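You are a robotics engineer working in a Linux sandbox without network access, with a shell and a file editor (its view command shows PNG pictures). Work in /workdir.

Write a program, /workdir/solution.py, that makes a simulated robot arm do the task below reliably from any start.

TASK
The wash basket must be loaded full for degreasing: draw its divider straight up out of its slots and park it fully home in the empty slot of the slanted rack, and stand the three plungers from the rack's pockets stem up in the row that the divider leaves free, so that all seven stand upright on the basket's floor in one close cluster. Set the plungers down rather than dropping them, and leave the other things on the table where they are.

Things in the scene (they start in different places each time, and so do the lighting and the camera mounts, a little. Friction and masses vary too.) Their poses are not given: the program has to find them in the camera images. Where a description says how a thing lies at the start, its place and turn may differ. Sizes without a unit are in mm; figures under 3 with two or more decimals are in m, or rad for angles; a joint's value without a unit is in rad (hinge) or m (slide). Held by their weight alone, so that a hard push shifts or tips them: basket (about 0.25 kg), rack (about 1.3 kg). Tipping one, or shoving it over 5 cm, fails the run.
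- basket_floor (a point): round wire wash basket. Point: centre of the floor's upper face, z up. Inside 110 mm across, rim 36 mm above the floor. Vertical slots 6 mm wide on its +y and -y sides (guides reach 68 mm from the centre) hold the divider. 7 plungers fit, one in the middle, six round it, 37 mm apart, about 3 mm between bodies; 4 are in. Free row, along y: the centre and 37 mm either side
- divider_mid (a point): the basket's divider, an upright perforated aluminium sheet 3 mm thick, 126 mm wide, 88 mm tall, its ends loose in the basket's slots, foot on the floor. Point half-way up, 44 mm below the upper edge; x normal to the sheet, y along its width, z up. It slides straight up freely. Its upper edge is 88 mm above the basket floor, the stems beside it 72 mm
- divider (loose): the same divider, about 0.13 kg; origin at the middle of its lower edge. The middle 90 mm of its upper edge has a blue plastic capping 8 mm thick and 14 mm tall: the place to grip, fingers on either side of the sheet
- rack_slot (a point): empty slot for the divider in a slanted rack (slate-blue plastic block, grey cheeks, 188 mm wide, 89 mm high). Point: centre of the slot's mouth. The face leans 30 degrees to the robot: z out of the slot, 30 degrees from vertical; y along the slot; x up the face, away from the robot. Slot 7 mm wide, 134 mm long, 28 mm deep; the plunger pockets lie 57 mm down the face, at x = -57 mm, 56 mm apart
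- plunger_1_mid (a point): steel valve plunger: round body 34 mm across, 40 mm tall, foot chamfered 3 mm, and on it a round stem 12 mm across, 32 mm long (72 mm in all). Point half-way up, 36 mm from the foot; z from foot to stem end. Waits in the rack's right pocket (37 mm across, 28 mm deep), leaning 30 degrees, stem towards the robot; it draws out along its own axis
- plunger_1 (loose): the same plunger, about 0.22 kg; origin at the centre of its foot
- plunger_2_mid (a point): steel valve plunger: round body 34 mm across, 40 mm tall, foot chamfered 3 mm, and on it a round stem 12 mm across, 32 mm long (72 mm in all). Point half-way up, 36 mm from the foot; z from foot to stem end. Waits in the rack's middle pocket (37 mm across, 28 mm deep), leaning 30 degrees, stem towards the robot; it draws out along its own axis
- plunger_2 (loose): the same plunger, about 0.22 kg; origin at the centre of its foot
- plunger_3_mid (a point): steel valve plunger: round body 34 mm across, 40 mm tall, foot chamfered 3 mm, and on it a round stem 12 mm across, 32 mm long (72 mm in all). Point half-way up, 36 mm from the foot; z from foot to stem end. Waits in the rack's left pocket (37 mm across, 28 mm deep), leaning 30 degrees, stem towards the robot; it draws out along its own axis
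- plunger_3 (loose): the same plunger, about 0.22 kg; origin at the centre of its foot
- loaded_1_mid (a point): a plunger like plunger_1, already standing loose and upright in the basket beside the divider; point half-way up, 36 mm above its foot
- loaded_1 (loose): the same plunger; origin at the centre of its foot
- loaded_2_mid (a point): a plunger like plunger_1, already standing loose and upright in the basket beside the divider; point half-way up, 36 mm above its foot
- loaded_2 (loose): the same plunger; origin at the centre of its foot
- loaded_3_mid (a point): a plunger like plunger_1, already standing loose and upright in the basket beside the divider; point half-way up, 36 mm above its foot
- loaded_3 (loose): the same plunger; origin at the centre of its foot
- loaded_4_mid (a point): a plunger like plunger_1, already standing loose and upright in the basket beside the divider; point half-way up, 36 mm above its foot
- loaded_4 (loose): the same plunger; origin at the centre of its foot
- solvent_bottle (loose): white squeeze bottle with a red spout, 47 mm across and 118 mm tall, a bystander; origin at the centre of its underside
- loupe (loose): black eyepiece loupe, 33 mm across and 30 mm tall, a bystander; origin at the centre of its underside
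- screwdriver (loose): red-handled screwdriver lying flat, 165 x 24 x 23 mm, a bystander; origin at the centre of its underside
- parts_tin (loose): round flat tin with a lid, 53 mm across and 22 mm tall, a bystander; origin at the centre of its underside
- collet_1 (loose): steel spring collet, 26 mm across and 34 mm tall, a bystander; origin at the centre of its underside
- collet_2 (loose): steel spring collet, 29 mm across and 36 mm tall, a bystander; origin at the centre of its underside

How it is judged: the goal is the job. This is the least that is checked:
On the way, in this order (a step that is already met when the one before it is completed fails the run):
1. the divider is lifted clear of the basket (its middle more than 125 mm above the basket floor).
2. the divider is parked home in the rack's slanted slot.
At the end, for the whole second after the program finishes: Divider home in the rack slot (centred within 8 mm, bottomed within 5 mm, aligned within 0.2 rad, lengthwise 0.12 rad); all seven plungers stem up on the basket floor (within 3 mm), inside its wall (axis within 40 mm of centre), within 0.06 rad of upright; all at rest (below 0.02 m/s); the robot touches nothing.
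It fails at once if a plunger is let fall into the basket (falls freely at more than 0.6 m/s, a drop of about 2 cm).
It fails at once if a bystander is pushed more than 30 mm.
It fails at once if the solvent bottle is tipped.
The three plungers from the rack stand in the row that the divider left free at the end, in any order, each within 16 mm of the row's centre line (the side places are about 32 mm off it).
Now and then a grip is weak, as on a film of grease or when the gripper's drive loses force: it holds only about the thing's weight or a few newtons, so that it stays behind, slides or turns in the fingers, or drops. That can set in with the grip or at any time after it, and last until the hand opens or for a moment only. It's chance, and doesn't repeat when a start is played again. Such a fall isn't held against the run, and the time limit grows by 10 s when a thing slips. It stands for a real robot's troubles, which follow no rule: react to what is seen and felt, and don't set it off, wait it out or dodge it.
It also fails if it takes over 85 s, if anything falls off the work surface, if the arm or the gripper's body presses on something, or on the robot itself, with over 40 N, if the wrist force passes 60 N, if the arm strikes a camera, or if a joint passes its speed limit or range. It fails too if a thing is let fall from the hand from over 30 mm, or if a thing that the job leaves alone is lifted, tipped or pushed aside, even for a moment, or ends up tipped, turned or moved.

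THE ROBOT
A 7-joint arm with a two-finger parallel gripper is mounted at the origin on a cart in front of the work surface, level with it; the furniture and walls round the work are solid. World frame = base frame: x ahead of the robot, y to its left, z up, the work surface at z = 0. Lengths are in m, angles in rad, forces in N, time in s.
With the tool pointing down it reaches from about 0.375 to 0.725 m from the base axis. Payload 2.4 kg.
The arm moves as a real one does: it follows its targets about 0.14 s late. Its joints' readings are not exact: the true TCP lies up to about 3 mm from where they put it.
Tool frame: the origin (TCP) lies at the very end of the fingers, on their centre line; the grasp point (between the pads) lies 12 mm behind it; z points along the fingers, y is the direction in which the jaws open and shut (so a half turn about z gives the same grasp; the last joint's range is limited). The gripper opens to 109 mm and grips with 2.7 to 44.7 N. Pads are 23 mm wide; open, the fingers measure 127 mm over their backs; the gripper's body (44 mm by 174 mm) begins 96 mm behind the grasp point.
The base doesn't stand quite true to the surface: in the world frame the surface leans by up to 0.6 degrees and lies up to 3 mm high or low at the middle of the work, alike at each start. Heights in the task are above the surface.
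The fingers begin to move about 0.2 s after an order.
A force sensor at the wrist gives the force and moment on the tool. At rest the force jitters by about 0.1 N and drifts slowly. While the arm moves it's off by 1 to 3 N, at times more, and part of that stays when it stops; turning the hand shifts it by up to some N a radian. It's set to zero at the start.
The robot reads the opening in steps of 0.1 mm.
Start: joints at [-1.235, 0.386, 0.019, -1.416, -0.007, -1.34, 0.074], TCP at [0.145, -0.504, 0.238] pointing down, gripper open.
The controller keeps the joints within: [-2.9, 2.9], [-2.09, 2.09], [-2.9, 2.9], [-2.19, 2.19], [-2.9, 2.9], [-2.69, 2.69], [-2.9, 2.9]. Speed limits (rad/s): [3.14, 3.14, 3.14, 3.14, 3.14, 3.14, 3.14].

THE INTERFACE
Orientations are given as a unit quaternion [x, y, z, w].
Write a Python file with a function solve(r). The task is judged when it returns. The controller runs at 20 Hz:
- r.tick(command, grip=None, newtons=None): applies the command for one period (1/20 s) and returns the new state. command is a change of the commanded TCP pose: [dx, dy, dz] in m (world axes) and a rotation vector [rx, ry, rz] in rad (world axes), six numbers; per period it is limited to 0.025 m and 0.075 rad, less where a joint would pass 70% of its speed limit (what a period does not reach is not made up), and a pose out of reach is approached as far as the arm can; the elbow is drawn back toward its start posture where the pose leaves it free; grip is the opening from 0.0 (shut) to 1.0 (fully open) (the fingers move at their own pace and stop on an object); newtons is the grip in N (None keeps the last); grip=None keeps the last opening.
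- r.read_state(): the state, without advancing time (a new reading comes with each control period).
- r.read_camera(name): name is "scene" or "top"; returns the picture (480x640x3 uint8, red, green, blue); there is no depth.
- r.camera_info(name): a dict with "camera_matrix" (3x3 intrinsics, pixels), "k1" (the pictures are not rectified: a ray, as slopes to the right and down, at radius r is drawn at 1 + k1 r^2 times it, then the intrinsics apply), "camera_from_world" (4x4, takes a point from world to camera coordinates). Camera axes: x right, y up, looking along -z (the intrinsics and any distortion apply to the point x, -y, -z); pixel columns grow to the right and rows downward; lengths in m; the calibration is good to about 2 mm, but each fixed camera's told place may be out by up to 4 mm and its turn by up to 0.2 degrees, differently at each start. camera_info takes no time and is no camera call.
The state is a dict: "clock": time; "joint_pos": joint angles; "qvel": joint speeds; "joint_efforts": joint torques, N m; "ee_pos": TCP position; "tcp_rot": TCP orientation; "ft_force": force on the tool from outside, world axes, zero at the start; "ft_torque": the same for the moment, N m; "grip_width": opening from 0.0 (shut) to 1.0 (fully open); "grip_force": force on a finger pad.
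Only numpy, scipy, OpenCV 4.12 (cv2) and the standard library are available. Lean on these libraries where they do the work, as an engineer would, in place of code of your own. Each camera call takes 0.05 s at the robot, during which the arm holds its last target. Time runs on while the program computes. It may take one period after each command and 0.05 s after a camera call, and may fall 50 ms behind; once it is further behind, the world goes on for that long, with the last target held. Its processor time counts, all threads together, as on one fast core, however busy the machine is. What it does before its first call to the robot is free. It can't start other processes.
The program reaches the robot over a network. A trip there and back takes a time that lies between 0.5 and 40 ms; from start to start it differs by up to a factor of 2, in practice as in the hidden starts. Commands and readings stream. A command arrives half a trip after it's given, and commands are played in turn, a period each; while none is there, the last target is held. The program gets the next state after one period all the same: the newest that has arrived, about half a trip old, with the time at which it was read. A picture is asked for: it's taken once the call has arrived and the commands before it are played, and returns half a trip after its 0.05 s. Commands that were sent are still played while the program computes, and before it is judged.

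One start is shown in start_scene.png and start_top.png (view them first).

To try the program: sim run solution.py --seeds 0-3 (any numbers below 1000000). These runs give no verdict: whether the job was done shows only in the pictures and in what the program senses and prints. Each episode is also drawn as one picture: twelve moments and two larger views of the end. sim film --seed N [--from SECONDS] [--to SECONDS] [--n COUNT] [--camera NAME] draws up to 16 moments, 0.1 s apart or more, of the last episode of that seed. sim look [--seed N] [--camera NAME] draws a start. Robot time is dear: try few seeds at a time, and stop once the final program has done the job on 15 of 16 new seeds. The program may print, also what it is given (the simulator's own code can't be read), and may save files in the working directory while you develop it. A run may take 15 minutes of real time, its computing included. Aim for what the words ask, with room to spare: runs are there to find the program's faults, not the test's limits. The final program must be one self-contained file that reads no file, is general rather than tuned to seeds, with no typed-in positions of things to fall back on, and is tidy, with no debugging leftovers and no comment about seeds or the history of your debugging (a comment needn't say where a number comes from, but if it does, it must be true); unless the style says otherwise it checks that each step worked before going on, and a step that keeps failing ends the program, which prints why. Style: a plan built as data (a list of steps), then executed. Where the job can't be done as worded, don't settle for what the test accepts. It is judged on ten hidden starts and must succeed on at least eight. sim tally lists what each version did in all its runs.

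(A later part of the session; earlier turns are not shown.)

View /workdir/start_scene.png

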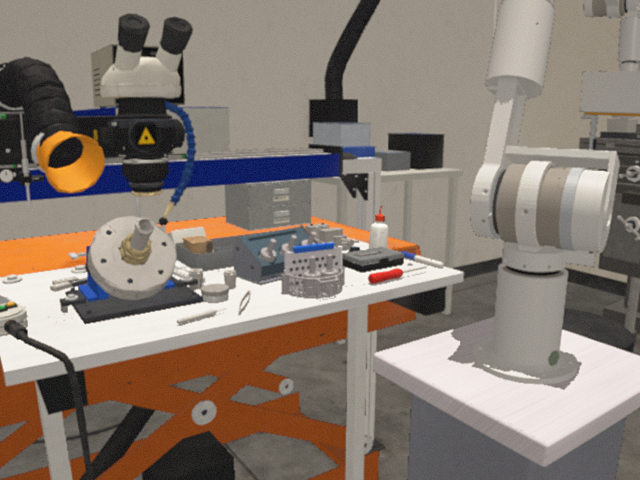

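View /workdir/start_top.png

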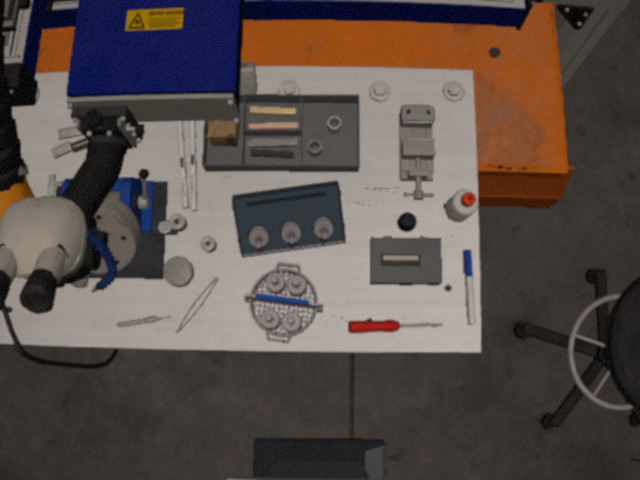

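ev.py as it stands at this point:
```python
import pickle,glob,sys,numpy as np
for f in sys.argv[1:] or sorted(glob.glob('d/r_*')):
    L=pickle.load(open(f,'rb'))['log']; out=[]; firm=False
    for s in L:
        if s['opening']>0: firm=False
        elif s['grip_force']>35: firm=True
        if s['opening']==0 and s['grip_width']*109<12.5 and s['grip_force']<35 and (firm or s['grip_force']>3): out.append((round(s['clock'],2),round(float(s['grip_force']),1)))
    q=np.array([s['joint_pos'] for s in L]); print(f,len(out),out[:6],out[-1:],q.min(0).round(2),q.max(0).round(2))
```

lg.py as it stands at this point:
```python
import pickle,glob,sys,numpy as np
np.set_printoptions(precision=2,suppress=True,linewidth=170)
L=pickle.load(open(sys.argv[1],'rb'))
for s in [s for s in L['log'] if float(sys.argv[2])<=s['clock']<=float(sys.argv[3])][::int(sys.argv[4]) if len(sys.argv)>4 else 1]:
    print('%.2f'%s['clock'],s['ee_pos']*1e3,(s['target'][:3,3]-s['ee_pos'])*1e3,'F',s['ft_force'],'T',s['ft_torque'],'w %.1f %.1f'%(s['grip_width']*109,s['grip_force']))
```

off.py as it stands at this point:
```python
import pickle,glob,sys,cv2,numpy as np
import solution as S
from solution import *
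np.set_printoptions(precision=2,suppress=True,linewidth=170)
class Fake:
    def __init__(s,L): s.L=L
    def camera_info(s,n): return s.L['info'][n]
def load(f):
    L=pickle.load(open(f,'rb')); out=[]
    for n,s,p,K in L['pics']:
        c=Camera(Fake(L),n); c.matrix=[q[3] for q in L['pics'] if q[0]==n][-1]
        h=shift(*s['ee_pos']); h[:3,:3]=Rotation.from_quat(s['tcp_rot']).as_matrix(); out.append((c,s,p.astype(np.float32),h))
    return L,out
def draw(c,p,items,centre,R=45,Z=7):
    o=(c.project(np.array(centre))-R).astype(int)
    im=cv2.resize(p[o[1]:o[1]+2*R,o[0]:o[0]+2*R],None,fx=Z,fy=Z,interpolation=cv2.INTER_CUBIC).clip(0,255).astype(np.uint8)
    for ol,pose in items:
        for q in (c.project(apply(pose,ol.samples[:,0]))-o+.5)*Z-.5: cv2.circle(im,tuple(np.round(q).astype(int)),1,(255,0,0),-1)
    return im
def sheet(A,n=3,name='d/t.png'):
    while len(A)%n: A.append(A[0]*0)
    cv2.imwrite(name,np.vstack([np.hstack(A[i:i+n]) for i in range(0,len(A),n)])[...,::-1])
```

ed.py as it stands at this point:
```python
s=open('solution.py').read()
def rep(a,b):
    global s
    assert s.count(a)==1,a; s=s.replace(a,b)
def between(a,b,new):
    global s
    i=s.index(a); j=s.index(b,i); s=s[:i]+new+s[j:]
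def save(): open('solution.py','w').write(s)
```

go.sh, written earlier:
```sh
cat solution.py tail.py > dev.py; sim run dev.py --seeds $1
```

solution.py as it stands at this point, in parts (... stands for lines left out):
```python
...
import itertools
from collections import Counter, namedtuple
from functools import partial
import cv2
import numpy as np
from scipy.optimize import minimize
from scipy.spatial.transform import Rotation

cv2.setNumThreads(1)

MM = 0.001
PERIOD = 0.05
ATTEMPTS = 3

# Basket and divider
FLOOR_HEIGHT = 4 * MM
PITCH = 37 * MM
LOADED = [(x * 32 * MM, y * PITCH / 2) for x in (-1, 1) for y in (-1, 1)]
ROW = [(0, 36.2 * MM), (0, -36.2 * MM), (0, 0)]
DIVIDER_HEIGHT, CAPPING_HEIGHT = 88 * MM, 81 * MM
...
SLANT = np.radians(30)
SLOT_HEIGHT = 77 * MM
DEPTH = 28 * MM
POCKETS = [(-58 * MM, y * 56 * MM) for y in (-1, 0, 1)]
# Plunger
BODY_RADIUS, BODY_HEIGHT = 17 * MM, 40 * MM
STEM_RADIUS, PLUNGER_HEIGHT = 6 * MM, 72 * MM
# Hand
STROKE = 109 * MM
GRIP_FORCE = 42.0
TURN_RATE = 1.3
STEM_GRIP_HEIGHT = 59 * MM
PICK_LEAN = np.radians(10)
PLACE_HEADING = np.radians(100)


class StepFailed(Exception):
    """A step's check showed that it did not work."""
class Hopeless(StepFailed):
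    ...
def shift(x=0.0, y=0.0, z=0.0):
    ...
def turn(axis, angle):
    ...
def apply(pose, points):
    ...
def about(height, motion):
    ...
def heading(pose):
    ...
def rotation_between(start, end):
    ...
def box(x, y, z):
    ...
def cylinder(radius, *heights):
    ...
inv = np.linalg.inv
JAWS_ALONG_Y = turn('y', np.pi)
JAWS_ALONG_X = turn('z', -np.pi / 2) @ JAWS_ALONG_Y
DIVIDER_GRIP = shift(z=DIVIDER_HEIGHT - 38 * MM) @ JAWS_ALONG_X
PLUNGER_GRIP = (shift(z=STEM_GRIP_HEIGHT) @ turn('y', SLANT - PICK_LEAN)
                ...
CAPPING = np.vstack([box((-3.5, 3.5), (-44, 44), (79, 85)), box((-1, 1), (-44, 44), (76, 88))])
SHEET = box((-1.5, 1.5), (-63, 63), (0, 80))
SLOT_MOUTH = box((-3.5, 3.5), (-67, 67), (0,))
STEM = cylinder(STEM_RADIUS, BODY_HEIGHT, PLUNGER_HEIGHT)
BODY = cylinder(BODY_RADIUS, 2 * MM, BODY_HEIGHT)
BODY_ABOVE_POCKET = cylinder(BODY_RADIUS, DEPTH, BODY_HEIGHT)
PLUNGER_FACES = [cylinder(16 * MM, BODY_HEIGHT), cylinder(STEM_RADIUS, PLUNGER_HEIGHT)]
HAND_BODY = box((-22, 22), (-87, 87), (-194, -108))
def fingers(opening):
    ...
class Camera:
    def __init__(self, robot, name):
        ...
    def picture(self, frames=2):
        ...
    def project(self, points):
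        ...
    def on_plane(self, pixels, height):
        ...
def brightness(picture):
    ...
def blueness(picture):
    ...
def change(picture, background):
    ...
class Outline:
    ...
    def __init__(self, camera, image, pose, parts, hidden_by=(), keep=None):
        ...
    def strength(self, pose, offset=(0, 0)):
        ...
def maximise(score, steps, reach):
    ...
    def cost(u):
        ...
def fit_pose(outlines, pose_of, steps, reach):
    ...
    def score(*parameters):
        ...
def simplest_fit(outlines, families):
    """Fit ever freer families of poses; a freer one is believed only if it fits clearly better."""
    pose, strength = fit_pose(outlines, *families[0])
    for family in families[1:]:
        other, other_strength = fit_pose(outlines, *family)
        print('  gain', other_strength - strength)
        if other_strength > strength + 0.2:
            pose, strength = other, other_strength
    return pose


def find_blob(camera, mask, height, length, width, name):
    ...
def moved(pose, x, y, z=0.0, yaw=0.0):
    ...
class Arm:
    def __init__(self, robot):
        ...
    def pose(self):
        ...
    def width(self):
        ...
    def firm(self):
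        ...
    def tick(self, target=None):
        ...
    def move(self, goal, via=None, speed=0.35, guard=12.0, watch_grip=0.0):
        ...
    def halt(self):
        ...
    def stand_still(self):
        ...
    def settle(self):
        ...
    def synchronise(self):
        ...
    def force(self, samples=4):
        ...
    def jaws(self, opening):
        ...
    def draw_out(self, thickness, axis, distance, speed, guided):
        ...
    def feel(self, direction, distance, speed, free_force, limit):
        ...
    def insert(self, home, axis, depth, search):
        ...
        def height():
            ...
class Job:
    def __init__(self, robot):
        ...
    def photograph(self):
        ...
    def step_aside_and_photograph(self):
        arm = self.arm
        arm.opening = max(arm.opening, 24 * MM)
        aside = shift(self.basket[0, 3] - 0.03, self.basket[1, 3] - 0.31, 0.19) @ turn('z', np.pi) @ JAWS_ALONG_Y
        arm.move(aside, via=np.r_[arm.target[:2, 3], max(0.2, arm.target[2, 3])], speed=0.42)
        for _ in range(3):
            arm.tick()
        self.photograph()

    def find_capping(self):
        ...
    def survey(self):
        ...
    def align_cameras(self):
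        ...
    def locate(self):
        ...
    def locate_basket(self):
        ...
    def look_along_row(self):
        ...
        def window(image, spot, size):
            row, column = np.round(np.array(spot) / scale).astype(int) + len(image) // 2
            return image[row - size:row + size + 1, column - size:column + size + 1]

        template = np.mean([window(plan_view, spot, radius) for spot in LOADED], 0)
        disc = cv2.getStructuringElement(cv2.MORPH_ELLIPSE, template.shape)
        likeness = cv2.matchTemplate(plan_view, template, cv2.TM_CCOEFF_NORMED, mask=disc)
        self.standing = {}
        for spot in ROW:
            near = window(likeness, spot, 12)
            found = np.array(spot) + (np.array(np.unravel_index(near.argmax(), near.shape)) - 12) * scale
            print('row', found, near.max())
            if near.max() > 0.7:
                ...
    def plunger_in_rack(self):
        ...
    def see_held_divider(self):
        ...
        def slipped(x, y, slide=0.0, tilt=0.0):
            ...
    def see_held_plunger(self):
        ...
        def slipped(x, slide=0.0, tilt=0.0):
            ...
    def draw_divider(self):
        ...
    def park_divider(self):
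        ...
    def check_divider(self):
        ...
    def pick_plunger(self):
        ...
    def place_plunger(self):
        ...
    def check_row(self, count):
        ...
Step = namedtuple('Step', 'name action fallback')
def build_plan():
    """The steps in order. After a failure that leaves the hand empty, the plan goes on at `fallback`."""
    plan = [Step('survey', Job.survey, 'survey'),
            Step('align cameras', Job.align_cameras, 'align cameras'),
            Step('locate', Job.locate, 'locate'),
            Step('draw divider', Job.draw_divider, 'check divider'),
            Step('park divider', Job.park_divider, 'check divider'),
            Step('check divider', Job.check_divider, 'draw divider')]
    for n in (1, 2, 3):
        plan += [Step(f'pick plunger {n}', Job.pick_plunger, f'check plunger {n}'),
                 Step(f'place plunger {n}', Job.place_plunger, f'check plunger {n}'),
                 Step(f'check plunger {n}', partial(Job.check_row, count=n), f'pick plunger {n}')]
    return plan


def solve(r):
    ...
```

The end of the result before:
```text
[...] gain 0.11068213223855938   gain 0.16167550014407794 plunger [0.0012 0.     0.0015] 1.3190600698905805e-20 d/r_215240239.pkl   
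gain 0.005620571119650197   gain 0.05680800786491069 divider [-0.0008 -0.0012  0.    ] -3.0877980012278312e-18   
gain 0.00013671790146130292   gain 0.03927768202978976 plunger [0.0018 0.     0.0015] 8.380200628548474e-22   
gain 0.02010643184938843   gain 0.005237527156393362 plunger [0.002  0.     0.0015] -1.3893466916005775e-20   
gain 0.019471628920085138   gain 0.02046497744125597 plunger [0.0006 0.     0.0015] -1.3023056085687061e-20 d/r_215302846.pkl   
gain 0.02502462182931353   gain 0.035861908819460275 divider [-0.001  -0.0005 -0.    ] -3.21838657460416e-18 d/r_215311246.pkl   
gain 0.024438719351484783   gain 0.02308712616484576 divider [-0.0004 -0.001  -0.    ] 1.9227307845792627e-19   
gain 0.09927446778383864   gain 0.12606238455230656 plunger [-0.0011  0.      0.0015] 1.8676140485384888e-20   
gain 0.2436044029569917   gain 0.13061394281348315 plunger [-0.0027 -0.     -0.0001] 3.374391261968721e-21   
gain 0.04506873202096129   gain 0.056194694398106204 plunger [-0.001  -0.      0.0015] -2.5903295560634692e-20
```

```bash
cd /workdir; sed -i 's/strength + 0.2:/strength + 0.3:/' solution.py; mkdir -p d/old; mv d/r_* d/old/
cat > brief.sh <<'E'
awk '/^seed.*(ran|stopped|fail)/{print;next} /drawn|printed|: done|align|gain|basket \[|pocket|locate/{next} /row \[/{if ($NF>0.5) r=r" "$0; next} /saved/{n=split(r,a,"row"); print "   ",a[n-2],a[n-1],a[n]; r=""} {print}' $1 | sed -E 's/([0-9]\.[0-9]{4})[0-9]+/\1/g'
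E
sh go.sh 8-15 > o2.txt; sh brief.sh o2.txt; python3 ev.py
```

```text
seed 8: ran (63.54 s, 0.72 s of it while the program computed)
  peaks (forces smoothed over 0.04 s; joint_speed as a share of its limit): {'wrist_N': 6.32, 'joint_speed': 0.49}
    grasp 0.0070 41.9994 [-0.255  -0.2593  0.5248]
    divider [-0.0016 -0.0004 -0.    ] -3.8495e-18
    stop 0.0002 [-2.8557  0.4916  3.9961] [ 0.     -0.0007  0.0004]
    parked [0.     0.0002 0.002 ] [ 0.016  -0.0041  0.    ] 2.6316
    grasp 0.0111 41.9993 [ 0.0832 -0.5365 -0.4774]
    plunger [0.0007 0.     0.0015] -1.8732e-21
    stop 0.0002 [-0.7024 -0.4854  4.8261] [0.0002 0.0001 0.0002]
    grasp 0.0111 41.9995 [-0.3427  0.0374  0.0545]
    plunger [0.0014 0.     0.0015] -2.6445e-21
    stop 0.0007 [-0.2951 -0.4352  5.4238] [0.0002 0.0001 0.0007]
    grasp 0.0111 42.0002 [-0.2345  0.0485  0.0247]
    plunger [ 0.0003 -0.      0.0015] -3.6358e-20
    stop 0.0005 [-0.2043 -0.6676  4.14  ] [0.0001 0.0001 0.0006]
    The divider is parked and the basket is full.
     [-0.0005  0.0347] 0.9686       [-0.0005 -0.0372] 0.9582       [-0.001  -0.0025] 0.9708
    saved d/r_215701569.pkl
seed 9: ran (64.72 s, 0.72 s of it while the program computed)
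  peaks (forces smoothed over 0.04 s; joint_speed as a share of its limit): {'wrist_N': 7.64, 'joint_speed': 0.49}
    grasp 0.0070 41.9997 [-0.0669  0.1643 -0.0304]
    Putting it back for a new grip: the grip weakened.
    grasp 0.0070 41.9997 [-0.1043  0.3061 -0.2514]
    divider [-0.0018 -0.0004  0.    ] -4.5195e-20
    stop -0.0008 [-2.7914  0.4694  3.9271] [ 0.0006  0.0008 -0.0006]
    parked [0.     0.0013 0.0013] [ 0.0108 -0.0032  0.    ] 2.7236
    grasp 0.0111 41.9846 [-0.1103 -0.0393 -0.0566]
    plunger [0.0012 0.     0.0015] -5.0356e-20
    stop 0.0014 [-0.41   -0.3537  3.8581] [0.0001 0.0001 0.0014]
    grasp 0.0111 41.9820 [-0.1873  0.0325  0.1496]
    plunger [ 0.0026  0.     -0.0015] -4.9887e-20
    stop -0.0007 [-0.3678 -0.327   5.8682] [ 0.0002  0.0002 -0.0008]
    grasp 0.0111 41.9833 [-0.1267 -0.2054  0.5069]
    plunger [0.0022 0.     0.0015] -2.3872e-20
    stop 0.0019 [-0.4227 -0.302   3.1863] [0.0001 0.0001 0.0019]
    The divider is parked and the basket is full.
     [-0.0015  0.0357] 0.9787       [-0.001  -0.0362] 0.9796       [-0.002  -0.0005] 0.9883
    saved d/r_215717951.pkl
seed 10: ran (65.74 s, 0.66 s of it while the program computed)
  peaks (forces smoothed over 0.04 s; joint_speed as a share of its limit): {'wrist_N': 5.39, 'joint_speed': 0.48}
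    grasp 0.0070 41.9985 [-0.0662  0.1915  0.0952]
    divider [-0.0014 -0.0005 -0.    ] 2.4640e-19
    stop -5.6676e-05 [-1.4624  0.1135  1.789 ] [0.0001 0.     0.    ]
    parked [0.     0.0007 0.0014] [ 0.0121 -0.0051  0.    ] 2.6482
    grasp 0.0111 41.9965 [ 0.3329  0.2042 -2.1851]
    Putting it back for a new grip: the grip weakened.
    grasp 0.0111 42.0007 [-0.4533  0.0658 -0.8215]
    plunger [0.0007 0.     0.0015] -3.2331e-20
    stop 0.0008 [-0.2489 -0.223   5.9676] [0.0003 0.     0.0008]
    grasp 0.0111 41.9971 [-0.1234  0.0755 -0.6266]
    Putting it back for a new grip: the grip weakened.
    grasp 0.0111 41.9997 [-0.1001 -0.011  -0.4234]
    plunger [ 0.0005  0.     -0.0014] 5.3801e-21
    stop -0.0014 [-0.4549 -0.2323  5.0294] [ 0.0001  0.0002 -0.0014]
    grasp 0.0111 41.9946 [-0.1881 -0.3947 -0.4233]
    plunger [0.002  0.     0.0015] 8.3872e-20
    stop 0.0011 [-0.1854 -0.2926  6.0711] [0.0003 0.0003 0.0012]
    The divider is parked and the basket is full.
     [-0.001   0.0372] 0.9426       [-0.001  -0.0357] 0.9579       [-0.002   0.0025] 0.9759
    saved d/r_215637009.pkl
seed 11: ran (63.71 s, 0.67 s of it while the program computed)
  peaks (forces smoothed over 0.04 s; joint_speed as a share of its limit): {'wrist_N': 9.65, 'joint_speed': 0.5}
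    grasp 0.0070 42.0002 [ 0.0925 -0.3365 -0.0784]
    divider [-0.0002 -0.0006  0.    ] -2.1325e-18
    stop 0.0008 [-2.3359  0.1471  2.723 ] [-0.0003 -0.0001  0.0008]
    parked [0.     0.0009 0.0016] [ 0.0103 -0.0032  0.    ] 2.8856
    grasp 0.0110 53.0626 [-3.9096 -1.2434  6.87  ]
    plunger [ 0.0019 -0.      0.0015] -1.6820e-21
    stop 0.0002 [-0.5112 -0.432   5.6019] [0.0002 0.     0.0002]
    grasp 0.0111 41.9869 [-0.4777  0.2059  0.6292]
    plunger [0.0015 0.     0.0015] 2.5715e-20
    stop 0.0002 [-0.479  -0.3045  5.5232] [ 0.0002 -0.      0.0002]
    grasp 0.0111 42.6778 [-1.597  -0.4971  2.3177]
    plunger [ 0.0007 -0.      0.0015] 8.3036e-21
    stop 0.0003 [-0.3541 -0.5405  5.9291] [0.0002 0.     0.0004]
    The divider is parked and the basket is full.
     [0.0005 0.0382] 0.9653       [ 0.     -0.0362] 0.9228       [0. 0.] 0.9610
    saved d/r_215700710.pkl
seed 12: ran (62.58 s, 0.82 s of it while the program computed)
  peaks (forces smoothed over 0.04 s; joint_speed as a share of its limit): {'wrist_N': 5.7, 'joint_speed': 0.49}
    grasp 0.0070 41.9924 [-0.0306 -0.0382 -0.1728]
    divider [-0.0001 -0.001   0.    ] -2.0041e-18
    stop 0.0009 [-2.1046 -0.1009  2.0394] [-0.0003 -0.0001  0.0009]
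    parked [0.     0.0005 0.0028] [ 0.0014 -0.0016  0.    ] 2.4779
    grasp 0.0111 42.2301 [-2.1184 -0.4398  4.2582]
    plunger [0.0008 0.     0.0015] 4.6066e-20
    stop -0.0003 [-0.3235 -0.5003  5.0025] [ 0.0001  0.0002 -0.0004]
    grasp 0.0111 41.9852 [-0.4723  0.5353  0.4668]
    plunger [0.0008 0.     0.0015] -1.1994e-20
    stop 0.0004 [-0.0436 -0.536   5.5162] [0.0002 0.0001 0.0004]
    grasp 0.0111 41.9880 [-0.5495 -0.0852  0.3125]
    plunger [0.0007 0.     0.0015] 3.5537e-20
    stop 0.0002 [-0.2951 -0.2279  5.3487] [0.0002 0.0002 0.0002]
    The divider is parked and the basket is full.
     [0.     0.0367] 0.9683       [ 0.0005 -0.0357] 0.9700       [0.001 0.   ] 0.9779
    saved d/r_215760301.pkl
seed 13: ran (63.23 s, 0.79 s of it while the program computed)
  peaks (forces smoothed over 0.04 s; joint_speed as a share of its limit): {'wrist_N': 7.73, 'joint_speed': 0.59}
    grasp 0.0070 41.9992 [0.351  0.1652 0.4319]
    divider [-0.0004 -0.0009 -0.    ] -2.8613e-18
    stop 0.0006 [-3.094   0.2496  3.9859] [-0.0001 -0.0002  0.0007]
    parked [0.     0.0006 0.0017] [ 0.0158 -0.0037  0.    ] 2.7176
    grasp 0.0111 41.9652 [-0.2996  0.336  -0.0016]
    plunger [-0.0163  0.      0.0001] 0.2663
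    stop -0.0001 [-1.4314 -0.4908  7.342 ] [ 0.0002  0.0002 -0.0002]
    grasp 0.0111 41.9900 [0.1316 0.0671 0.0841]
    plunger [-0.0009  0.      0.0015] -1.9811e-20
    stop 0.0004 [-0.3758 -0.4635  3.843 ] [0.0001 0.0001 0.0004]
    grasp 0.0111 41.9915 [0.089  0.2154 0.4707]
    plunger [ 0.0011 -0.      0.0015] -2.5349e-20
    stop 0.0003 [-0.5309 -0.171   5.2712] [0.0002 0.0001 0.0003]
    The divider is parked and the basket is full.
     [-0.001   0.0372] 0.9661       [ 0.     -0.0382] 0.9482       [-0.0005  0.0005] 0.9737
    saved d/r_215840995.pkl
seed 14: ran (63.13 s, 0.86 s of it while the program computed)
  peaks (forces smoothed over 0.04 s; joint_speed as a share of its limit): {'wrist_N': 6.12, 'joint_speed': 0.49}
    grasp 0.0070 41.9991 [-0.2066  0.2751 -0.2293]
    divider [-0.0014 -0.0015  0.    ] -1.2161e-17
    stop 4.9125e-06 [-4.3186  0.5044  6.0439] [0.0001 0.0004 0.0001]
    parked [0.     0.0016 0.0013] [ 0.0144  0.0004 -0.    ] 2.7512
    grasp 0.0111 41.9827 [ 0.5082 -0.0192 -0.8874]
    plunger [0.0014 0.     0.0015] 5.9072e-21
    stop 0.0007 [ 0.0476 -0.2486  4.9022] [0.0002 0.0001 0.0008]
    grasp 0.0111 41.9785 [ 0.1803  0.2764 -0.2878]
    plunger [ 0.0017  0.     -0.0007] 3.8772e-20
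    stop -0.0010 [-0.1586 -0.6891  6.3803] [ 0.0003  0.0001 -0.0011]
    grasp 0.0111 41.9772 [ 0.247   0.163  -0.7804]
    plunger [0.0022 0.     0.0015] -4.5278e-20
    stop 0.0010 [-0.2599 -0.4132  3.7122] [0.0002 0.0001 0.001 ]
    The divider is parked and the basket is full.
     [-0.001   0.0357] 0.9656       [-0.001  -0.0362] 0.9724       [-0.002  -0.0005] 0.9837
    saved d/r_215817162.pkl
seed 15: ran (62.7 s, 0.84 s of it while the program computed)
  peaks (forces smoothed over 0.04 s; joint_speed as a share of its limit): {'wrist_N': 6.15, 'joint_speed': 0.49}
    grasp 0.0070 41.9961 [-0.3585  0.1998 -0.0234]
    divider [ 0.0008 -0.0006 -0.    ] 1.4788e-18
    stop -0.0002 [-2.0886  0.2122  2.5111] [ 0.0002  0.     -0.0001]
    parked [0.     0.0013 0.0014] [ 0.0119 -0.0025  0.    ] 2.8923
    grasp 0.0111 41.9998 [ 0.3926 -0.1674 -0.8543]
    plunger [ 0.0023 -0.      0.0015] -2.0307e-19
    stop 0.0008 [-0.1433 -0.5661  6.8036] [0.0003 0.0003 0.0009]
    grasp 0.0111 41.9920 [0.1648 0.0421 0.615 ]
    plunger [ 0.0003  0.     -0.0009] -1.4708e-23
    stop -0.0010 [-0.4317 -0.3635  5.503 ] [ 0.0002  0.0001 -0.0011]
    grasp 0.0111 41.9984 [-0.0662 -0.0493  0.2941]
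    plunger [ 0.0019  0.     -0.0007] -2.6431e-21
    stop -0.0009 [-0.2934 -0.4994  5.1143] [ 0.0002  0.0002 -0.0009]
    The divider is parked and the basket is full.
     [-0.001   0.0372] 0.9651       [-0.0005 -0.0372] 0.9527       [-0.001  0.   ] 0.9583
    saved d/r_215914998.pkl
8 run
d/r_215637009.pkl 6 [(21.56, 34.0), (21.61, 33.2), (21.66, 33.1), (37.69, 13.2), (37.74, 6.5), (37.79, 6.0)] [(37.79, 6.0)] [-1.23  0.14 -0.41 -1.96 -0.17 -1.48 -1.56] [ 0.36  0.58  0.49 -1.39  0.5  -0.25  1.39]
d/r_215700710.pkl 1 [(21.8, 10.6)] [(21.8, 10.6)] [-1.23  0.09 -0.47 -2.01 -0.16 -1.44 -1.5 ] [ 0.43  0.57  0.5  -1.42  0.53 -0.24  1.5 ]
d/r_215701569.pkl 0 [] [] [-1.23  0.1  -0.44 -1.99 -0.36 -1.45 -1.47] [ 0.56  0.62  0.5  -1.42  0.51 -0.28  1.49]
d/r_215717951.pkl 3 [(7.73, 33.3), (7.78, 30.0), (7.83, 29.6)] [(7.83, 29.6)] [-1.23  0.11 -0.46 -1.97 -0.18 -1.47 -1.61] [ 0.45  0.61  0.51 -1.42  0.52 -0.27  1.48]
d/r_215760301.pkl 0 [] [] [-1.23  0.1  -0.44 -1.99 -0.17 -1.48 -1.55] [ 0.41  0.59  0.51 -1.37  0.51 -0.25  1.49]
d/r_215817162.pkl 0 [] [] [-1.23  0.15 -0.44 -1.95 -0.17 -1.47 -1.92] [ 0.26  0.57  0.48 -1.42  0.53 -0.29  1.52]
d/r_215840995.pkl 0 [] [] [-1.23  0.12 -0.47 -1.97 -0.18 -1.44 -1.48] [ 0.46  0.6   0.51 -1.41  0.52 -0.26  1.97]
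d/r_215914998.pkl 0 [] [] [-1.23  0.12 -0.43 -1.97 -0.17 -1.47 -1.52] [ 0.38  0.59  0.5  -1.38  0.52 -0.25  1.49]
```

```bash
cd /workdir; python3 lg.py d/r_215700710.pkl 20.2 22.4 2; grep -E "^seed.*ran|locate \[|pocket.* [12]\.[0-9]*$" o2.txt | sed -E 's/([0-9]\.[0-9]{4})[0-9]+/\1/g' | sed -n '16,25p'; cat > ends.py <<'E'
from off import *
A=[]
for f in sys.argv[1:] or sorted(glob.glob('d/r_*')):
    L,P=load(f)
    a=draw(P[-2][0],P[-2][2],[],(.54,.06,.05),R=95,Z=2.5); b=draw(P[-1][0],P[-1][2],[],(.52,.06,.06),R=60,Z=4); 
    a=cv2.resize(a,(400,400)); b=cv2.resize(b,(400,400))[70:330]; cv2.putText(a,f[4:13],(3,18),0,.6,(255,0,0),2); A.append(np.vstack([a,b]))
sheet(A,4)
E
python3 ends.py
```

View /workdir/d/t.png

```text
20.20 [550.66 128.48  98.9 ] [0.27 0.14 0.84] F [ 0.34 -0.24  0.28] T [-0.01  0.12 -0.01] w 28.0 0.0
20.30 [550.98 128.54  98.66] [ 0.44  0.14 -1.74] F [ 0.06 -0.15  0.22] T [-0.01  0.12  0.01] w 28.0 0.0
20.40 [551.74 128.76  97.9 ] [ 0.56  0.02 -6.05] F [ 0.02 -0.52  0.67] T [-0.    0.13  0.  ] w 28.0 0.0
20.50 [552.87 128.94  94.28] [ 0.71 -0.01 -9.74] F [-0.2   0.42  0.56] T [-0.02  0.1   0.  ] w 28.0 0.0
20.60 [553.83 129.08  87.27] [  1.14   0.03 -10.61] F [-0.3  -0.61 -0.08] T [-0.02  0.12  0.  ] w 28.0 0.0
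20.70 [554.94 129.17  79.2 ] [ 1.3   0.09 -9.85] F [-0.29  0.18 -0.29] T [-0.03  0.11  0.01] w 28.0 0.0
20.80 [556.   129.25  71.71] [ 1.13  0.12 -7.43] F [-0.24  0.23  0.1 ] T [-0.02  0.12  0.01] w 28.0 0.0
20.90 [556.87 129.31  66.09] [ 0.76  0.11 -4.62] F [-0.64 -0.68 -0.1 ] T [-0.02  0.12  0.  ] w 28.0 0.0
21.00 [557.44 129.37  62.72] [ 0.29  0.07 -1.82] F [-0.33 -0.09  0.37] T [-0.01  0.12 -0.  ] w 28.0 0.0
21.10 [557.74 129.41  61.45] [-0.01  0.02 -0.54] F [-0.24  0.22  0.13] T [-0.02  0.11 -0.  ] w 28.0 0.0
21.20 [557.87 129.45  61.12] [-0.15 -0.01 -0.22] F [0.14 0.34 0.44] T [-0.02  0.11  0.  ] w 28.0 0.0
21.30 [557.85 129.45  60.88] [-0.13 -0.02  0.02] F [0.2  0.25 0.56] T [-0.03  0.11  0.01] w 28.0 0.0
21.40 [557.79 129.44  60.64] [-0.06 -0.    0.26] F [-0.02  0.08  0.4 ] T [-0.02  0.11 -0.  ] w 28.0 0.0
21.50 [557.72 129.41  60.42] [0.   0.02 0.48] F [0.07 0.07 0.33] T [-0.01  0.11  0.01] w 28.0 0.0
21.60 [557.66 129.39  60.21] [0.06 0.05 0.7 ] F [-0.1  -0.04  0.29] T [-0.01  0.13 -0.  ] w 28.0 0.0
21.70 [557.72 129.17  60.07] [0.   0.26 0.84] F [-0.39  0.11  1.29] T [-0.07  0.04  0.  ] w 24.8 2.7
21.80 [557.36 128.78  60.67] [0.37 0.65 0.23] F [-5.02 -2.77  8.96] T [-0.39  0.65 -0.02] w 12.2 10.6
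21.90 [557.46 128.14  60.67] [0.26 1.3  0.24] F [-3.95 -1.15  7.48] T [-0.28  0.53 -0.04] w 11.0 53.1
22.00 [557.46 128.14  60.7 ] [-0.51  1.21  1.54] F [-3.06 -0.63  5.55] T [-0.1   0.38 -0.  ] w 11.0 52.9
22.10 [557.33 128.23  60.98] [-2.16  0.9   4.38] F [ 0.99  0.02 -1.6 ] T [ 0.01 -0.09  0.  ] w 11.0 52.1
22.20 [555.81 127.99  63.64] [-3.45  0.81  6.62] F [ 0.99  0.02 -0.61] T [ 0.01 -0.08 -0.  ] w 11.0 52.1
22.30 [553.08 127.53  68.49] [-4.29  0.83  8.  ] F [ 0.87  0.42 -2.45] T [-0.   -0.01  0.01] w 11.0 52.1
22.40 [549.58 127.72  74.51] [-4.36  0.22  8.22] F [ 0.85 -0.17 -2.07] T [-0.    0.07  0.  ] w 11.0 52.0
seed 11: ran (63.71 s, 0.67 s of it while the program computed)
    locate [0.444  0.0647 0.0005] -0.3761 2.9900 [0.6282 0.0812 0.0752] 0.1193 1.8400
    pocket [-0.0007  0.0003] 2.3365
    pocket [ 0.0003 -0.0004] 1.9436
    pocket [ 0.0001 -0.0003] 1.9372
seed 12: ran (62.58 s, 0.82 s of it while the program computed)
    locate [0.4681 0.0539 0.0016] -0.3694 2.8252 [0.6368 0.0864 0.0765] 0.1518 2.1000
    pocket [-0.0002  0.0002] 2.4310
    pocket [0.0001 0.    ] 2.4696
    pocket [-0.0008 -0.    ] 2.4412
```

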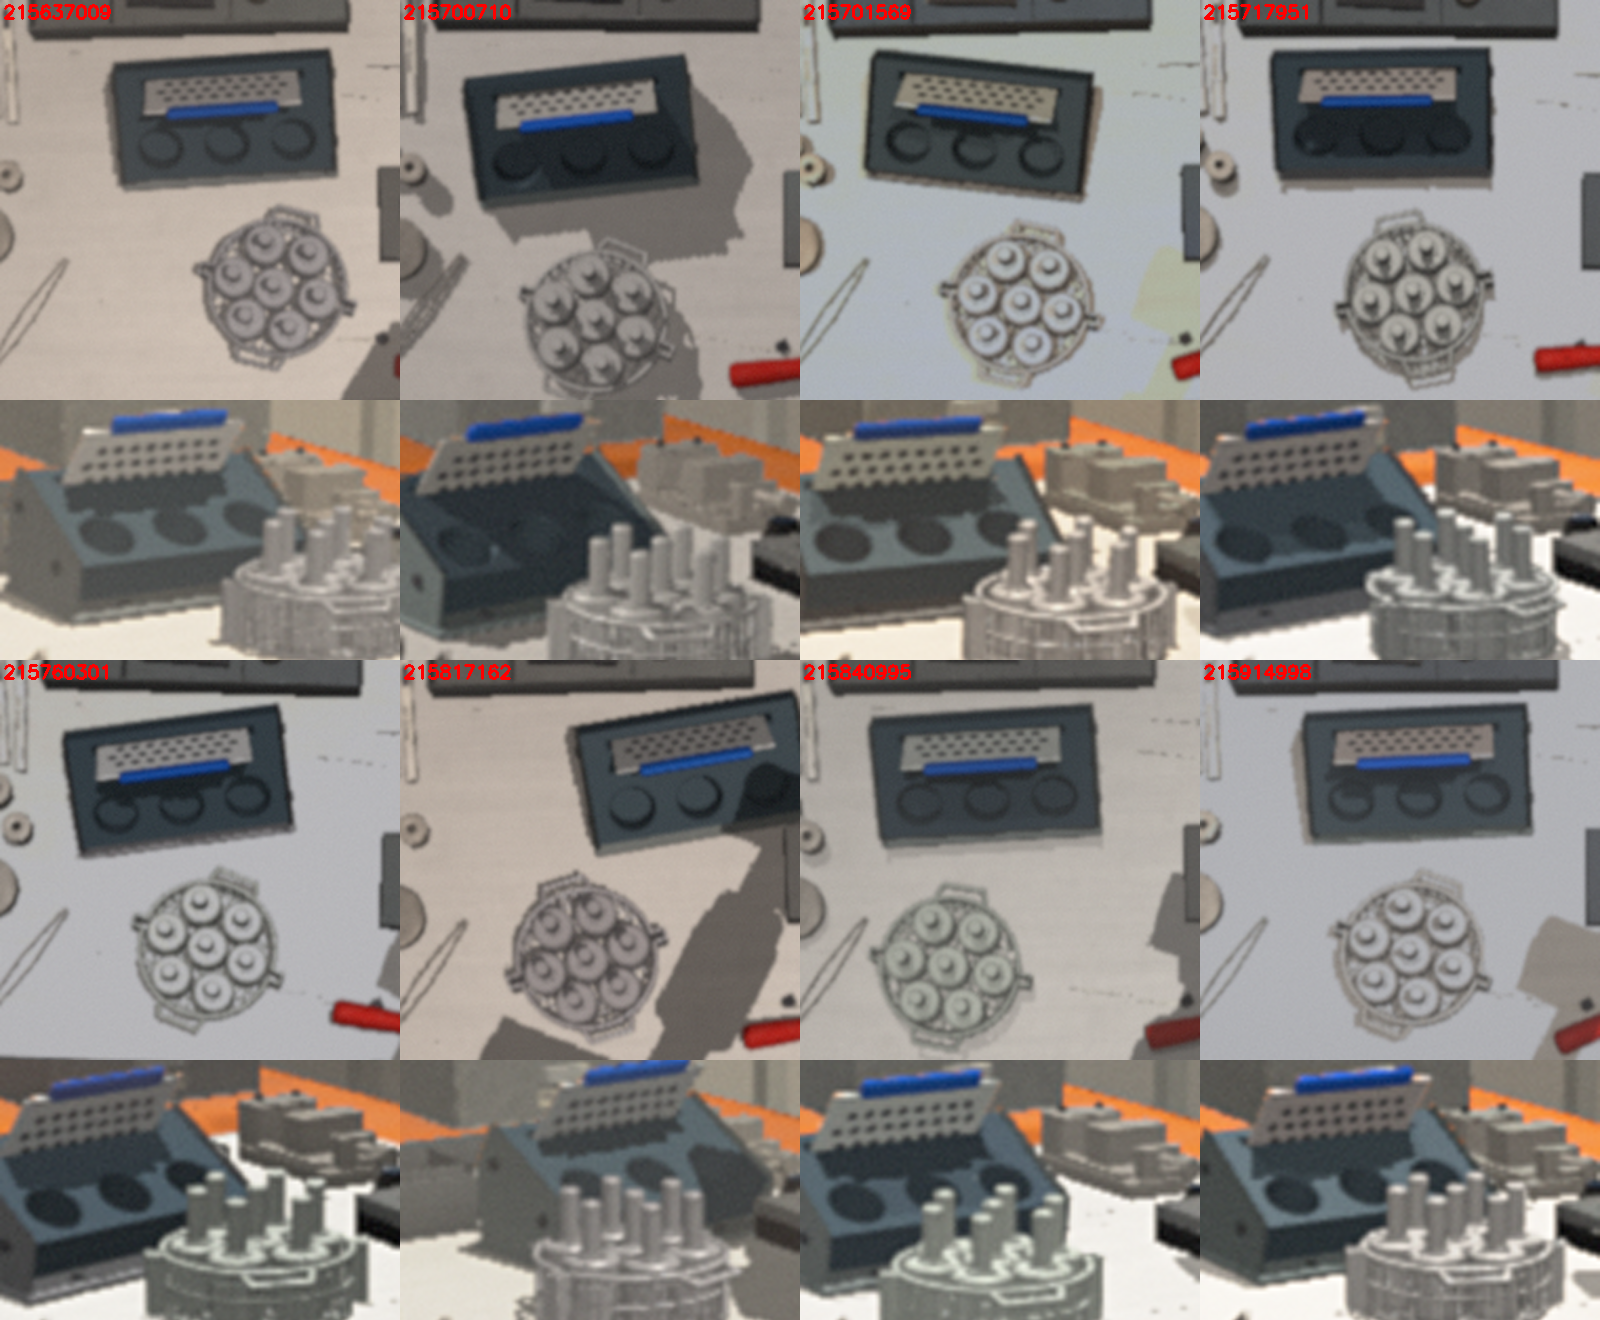

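```bash
cd /workdir; python3 - <<'E'
from ed import *
rep("STEM_GRIP_HEIGHT = 59 * MM","STEM_GRIP_HEIGHT = 61 * MM")
rep("self.basket[1, 3] - 0.31, 0.19)","min(self.basket[1, 3], self.slot[1, 3]) - 0.3, 0.19)")
rep("near.max() > 0.7","near.max() > 0.6")
save()
E
mv d/r_* d/old/
cat > inj.py <<'E'

_Arm_init=Arm.__init__
class _Proxy:
    def __init__(s,r,arm): s.r=r; s.arm=arm; s.n=0; s.t=0; s.was=False
    def __getattr__(s,k): return getattr(s.r,k)
    def tick(s,c,g,n):
        h=s.arm.held_width>0
        if h and not s.was: s.n+=1; s.t=0; s.w=s.arm.held_width
        s.was=h; s.t+=1
        if h and s.n==INJ[0] and INJ[1]<=s.t*.05+.2<INJ[1]+INJ[2]: g=(s.w+.0022)/STROKE
        return s.r.tick(c,g,n)
def _init(s,r): _Arm_init(s,r); s.robot=_Proxy(r,s)
Arm.__init__=_init
E
cat > gi.sh <<'E'
# seed grasp-number time duration
(cat solution.py tail.py; echo "INJ=($2,$3,$4)"; cat inj.py) > dev_$1.py; sim run dev_$1.py --seeds $1 > oi_$1.txt; echo "== $*"; sh brief.sh oi_$1.txt | grep -v grasp
E
sed 's/^        except StepFailed as reason:\n//' /dev/null
cp solution.py keep.py; sed -i 's/^ATTEMPTS = 3/ATTEMPTS = 3/; s/raise StepFailed(f.{len(self.standing)} plungers/raise Hopeless(f'"'"'{len(self.standing)} plungers/; s/for n in (1, 2, 3):/for n in (1,):/' solution.py
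sh gi.sh 20 2 1.2 0.4; sh gi.sh 21 2 1.55 0.4; sh gi.sh 22 2 1.9 0.4; sh gi.sh 23 2 2.8 0.4; sh gi.sh 24 2 3.8 0.4;  sh gi.sh 25 1 1.4 0.4; sh gi.sh 26 1 2.0 0.4; sh gi.sh 27 1 2.8 0.4; cp keep.py solution.py; python3 ends.py
```

View /workdir/d/t.png

```text
== 20 2 1.2 0.4
seed 20: ran (26.17 s, 0.48 s of it while the program computed)
  peaks (forces smoothed over 0.04 s; joint_speed as a share of its limit): {'wrist_N': 7.63, 'joint_speed': 0.42}
    divider [-0.0018 -0.0003  0.    ] 5.7752e-18
    stop -0.0003 [-3.5308  0.8556  4.3723] [ 0.0004 -0.0003 -0.0001]
    parked [ 0.     -0.0002  0.001 ] [ 0.0058  0.0004 -0.    ] 2.8033
     23.2 s  place plunger 1: it slipped out of the fingers
     24.5 s  check plunger 1: 0 plungers stand in the row instead of 1
    Stopped at "check plunger 1": 0 plungers stand in the row instead of 1.
      
    saved d/r_216045686.pkl
1 run
== 21 2 1.55 0.4
seed 21: ran (26.41 s, 0.48 s of it while the program computed)
  peaks (forces smoothed over 0.04 s; joint_speed as a share of its limit): {'wrist_N': 4.57, 'joint_speed': 0.49}
    divider [ 0.0002 -0.001   0.    ] -9.1251e-19
    stop 0.0009 [-2.1436 -0.2085  2.5189] [-0.0003 -0.0001  0.0009]
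    parked [-0.      0.0008  0.002 ] [ 0.0102 -0.0012  0.    ] 2.5501
     23.3 s  place plunger 1: it slipped out of the fingers
    The divider is parked and the basket is full.
           [0.003  0.0422] 0.6111       [-0.006   0.0055] 0.5840
    saved d/r_216104973.pkl
1 run
== 22 2 1.9 0.4
seed 22: ran (27.07 s, 0.5 s of it while the program computed)
  peaks (forces smoothed over 0.04 s; joint_speed as a share of its limit): {'wrist_N': 9.6, 'joint_speed': 0.53}
    divider [-0.0005 -0.001  -0.    ] 3.0332e-19
    stop 0.0001 [-5.0252  0.993   5.4785] [0.0002 0.0005 0.0003]
    parked [-0.      0.0007  0.0021] [ 0.0048 -0.0035  0.    ] 2.7871
     24.0 s  place plunger 1: it slipped out of the fingers
     25.4 s  check plunger 1: 0 plungers stand in the row instead of 1
    Stopped at "check plunger 1": 0 plungers stand in the row instead of 1.
            [ 0.0015 -0.0055] 0.5266
    saved d/r_216180617.pkl
1 run
== 23 2 2.8 0.4
seed 23: ran (35.13 s, 0.55 s of it while the program computed)
  peaks (forces smoothed over 0.04 s; joint_speed as a share of its limit): {'wrist_N': 8.14, 'joint_speed': 0.49}
    divider [-0.0006 -0.0017  0.    ] 4.6761e-20
    stop -0.0005 [-2.9576  0.4124  2.8933] [ 0.0005  0.0005 -0.0004]
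    parked [-0.      0.0009  0.0014] [-0.0004 -0.0025 -0.    ] 2.6983
    Putting it back for a new grip: the grip weakened.
    plunger [0.0007 0.     0.0015] 1.3911e-20
    stop 0.0009 [-0.5787 -0.3341  4.232 ] [0.0001 0.0001 0.001 ]
    The divider is parked and the basket is full.
            [0.     0.0382] 0.8851
    saved d/r_216271563.pkl
1 run
== 24 2 3.8 0.4
seed 24: ran (35.18 s, 0.54 s of it while the program computed)
  peaks (forces smoothed over 0.04 s; joint_speed as a share of its limit): {'wrist_N': 8.88, 'joint_speed': 0.49}
    divider [-0.0005  0.0003 -0.    ] 1.6259e-18
    stop 0.0004 [-4.0722  0.9993  5.1182] [ 0.0001 -0.0002  0.0006]
    parked [0.     0.0005 0.0019] [ 0.0128 -0.0033  0.    ] 2.7444
    Putting it back for a new grip: the grip weakened.
    plunger [0.0015 0.     0.0015] 3.4552e-20
    stop 0.0004 [-0.4661 -0.5817  3.8543] [0.0002 0.     0.0004]
    The divider is parked and the basket is full.
            [0.0005 0.0367] 0.9757
    saved d/r_216368104.pkl
1 run
== 25 1 1.4 0.4
seed 25: ran (2.23 s)
  peaks (forces smoothed over 0.04 s; joint_speed as a share of its limit): {'wrist_N': 0.1, 'joint_speed': 0.0}
      0.0 s  survey: the rack is not in the picture
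      0.0 s  survey: the rack is not in the picture
      0.0 s  survey: the rack is not in the picture
    Stopped at "survey": the rack is not in the picture.
      
    saved d/r_216404948.pkl
1 run
== 26 1 2.0 0.4
seed 26: ran (34.79 s, 0.56 s of it while the program computed)
  peaks (forces smoothed over 0.04 s; joint_speed as a share of its limit): {'wrist_N': 14.97, 'joint_speed': 0.48}
    divider [-0.0036  0.0007 -0.    ] 1.3034e-18
    stop 0.0058 [-7.7982  0.1494 10.26  ] [-0.0025  0.0001  0.0053]
    stop 0.0058 [-5.5288  0.116   5.7618] [-0.0021  0.0002  0.0056]
    parked [-0.      0.0007  0.0016] [ 0.0156  0.     -0.    ] 2.6491
    plunger [0.     0.     0.0015] -6.8010e-23
    stop 0.0005 [-0.6711 -0.6505  4.1809] [0.0002 0.0001 0.0006]
    The divider is parked and the basket is full.
            [0.001  0.0352] 0.9652
    saved d/r_216488952.pkl
1 run
== 27 1 2.8 0.4
seed 27: ran (34.87 s, 0.48 s of it while the program computed)
  peaks (forces smoothed over 0.04 s; joint_speed as a share of its limit): {'wrist_N': 7.75, 'joint_speed': 0.49}
    divider [ 0.0008 -0.0024 -0.0061] -1.8406e-19
    stop 0.0265 [-2.7257 -0.2141  3.3188] [-0.0132  0.0007  0.0231]
    stop -0.0013 [-3.1422  0.6573  4.1687] [0.003  0.0006 0.0001]
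    parked [0.     0.0037 0.0014] [ 0.0141 -0.0045  0.    ] 2.8269
    plunger [ 0.0008 -0.      0.0015] -2.2530e-20
    stop 0.0016 [-0.2366 -0.6859  5.0303] [0.0002 0.0001 0.0016]
    The divider is parked and the basket is full.
            [-0.0015  0.0337] 0.9787
    saved d/r_216562448.pkl
1 run
```

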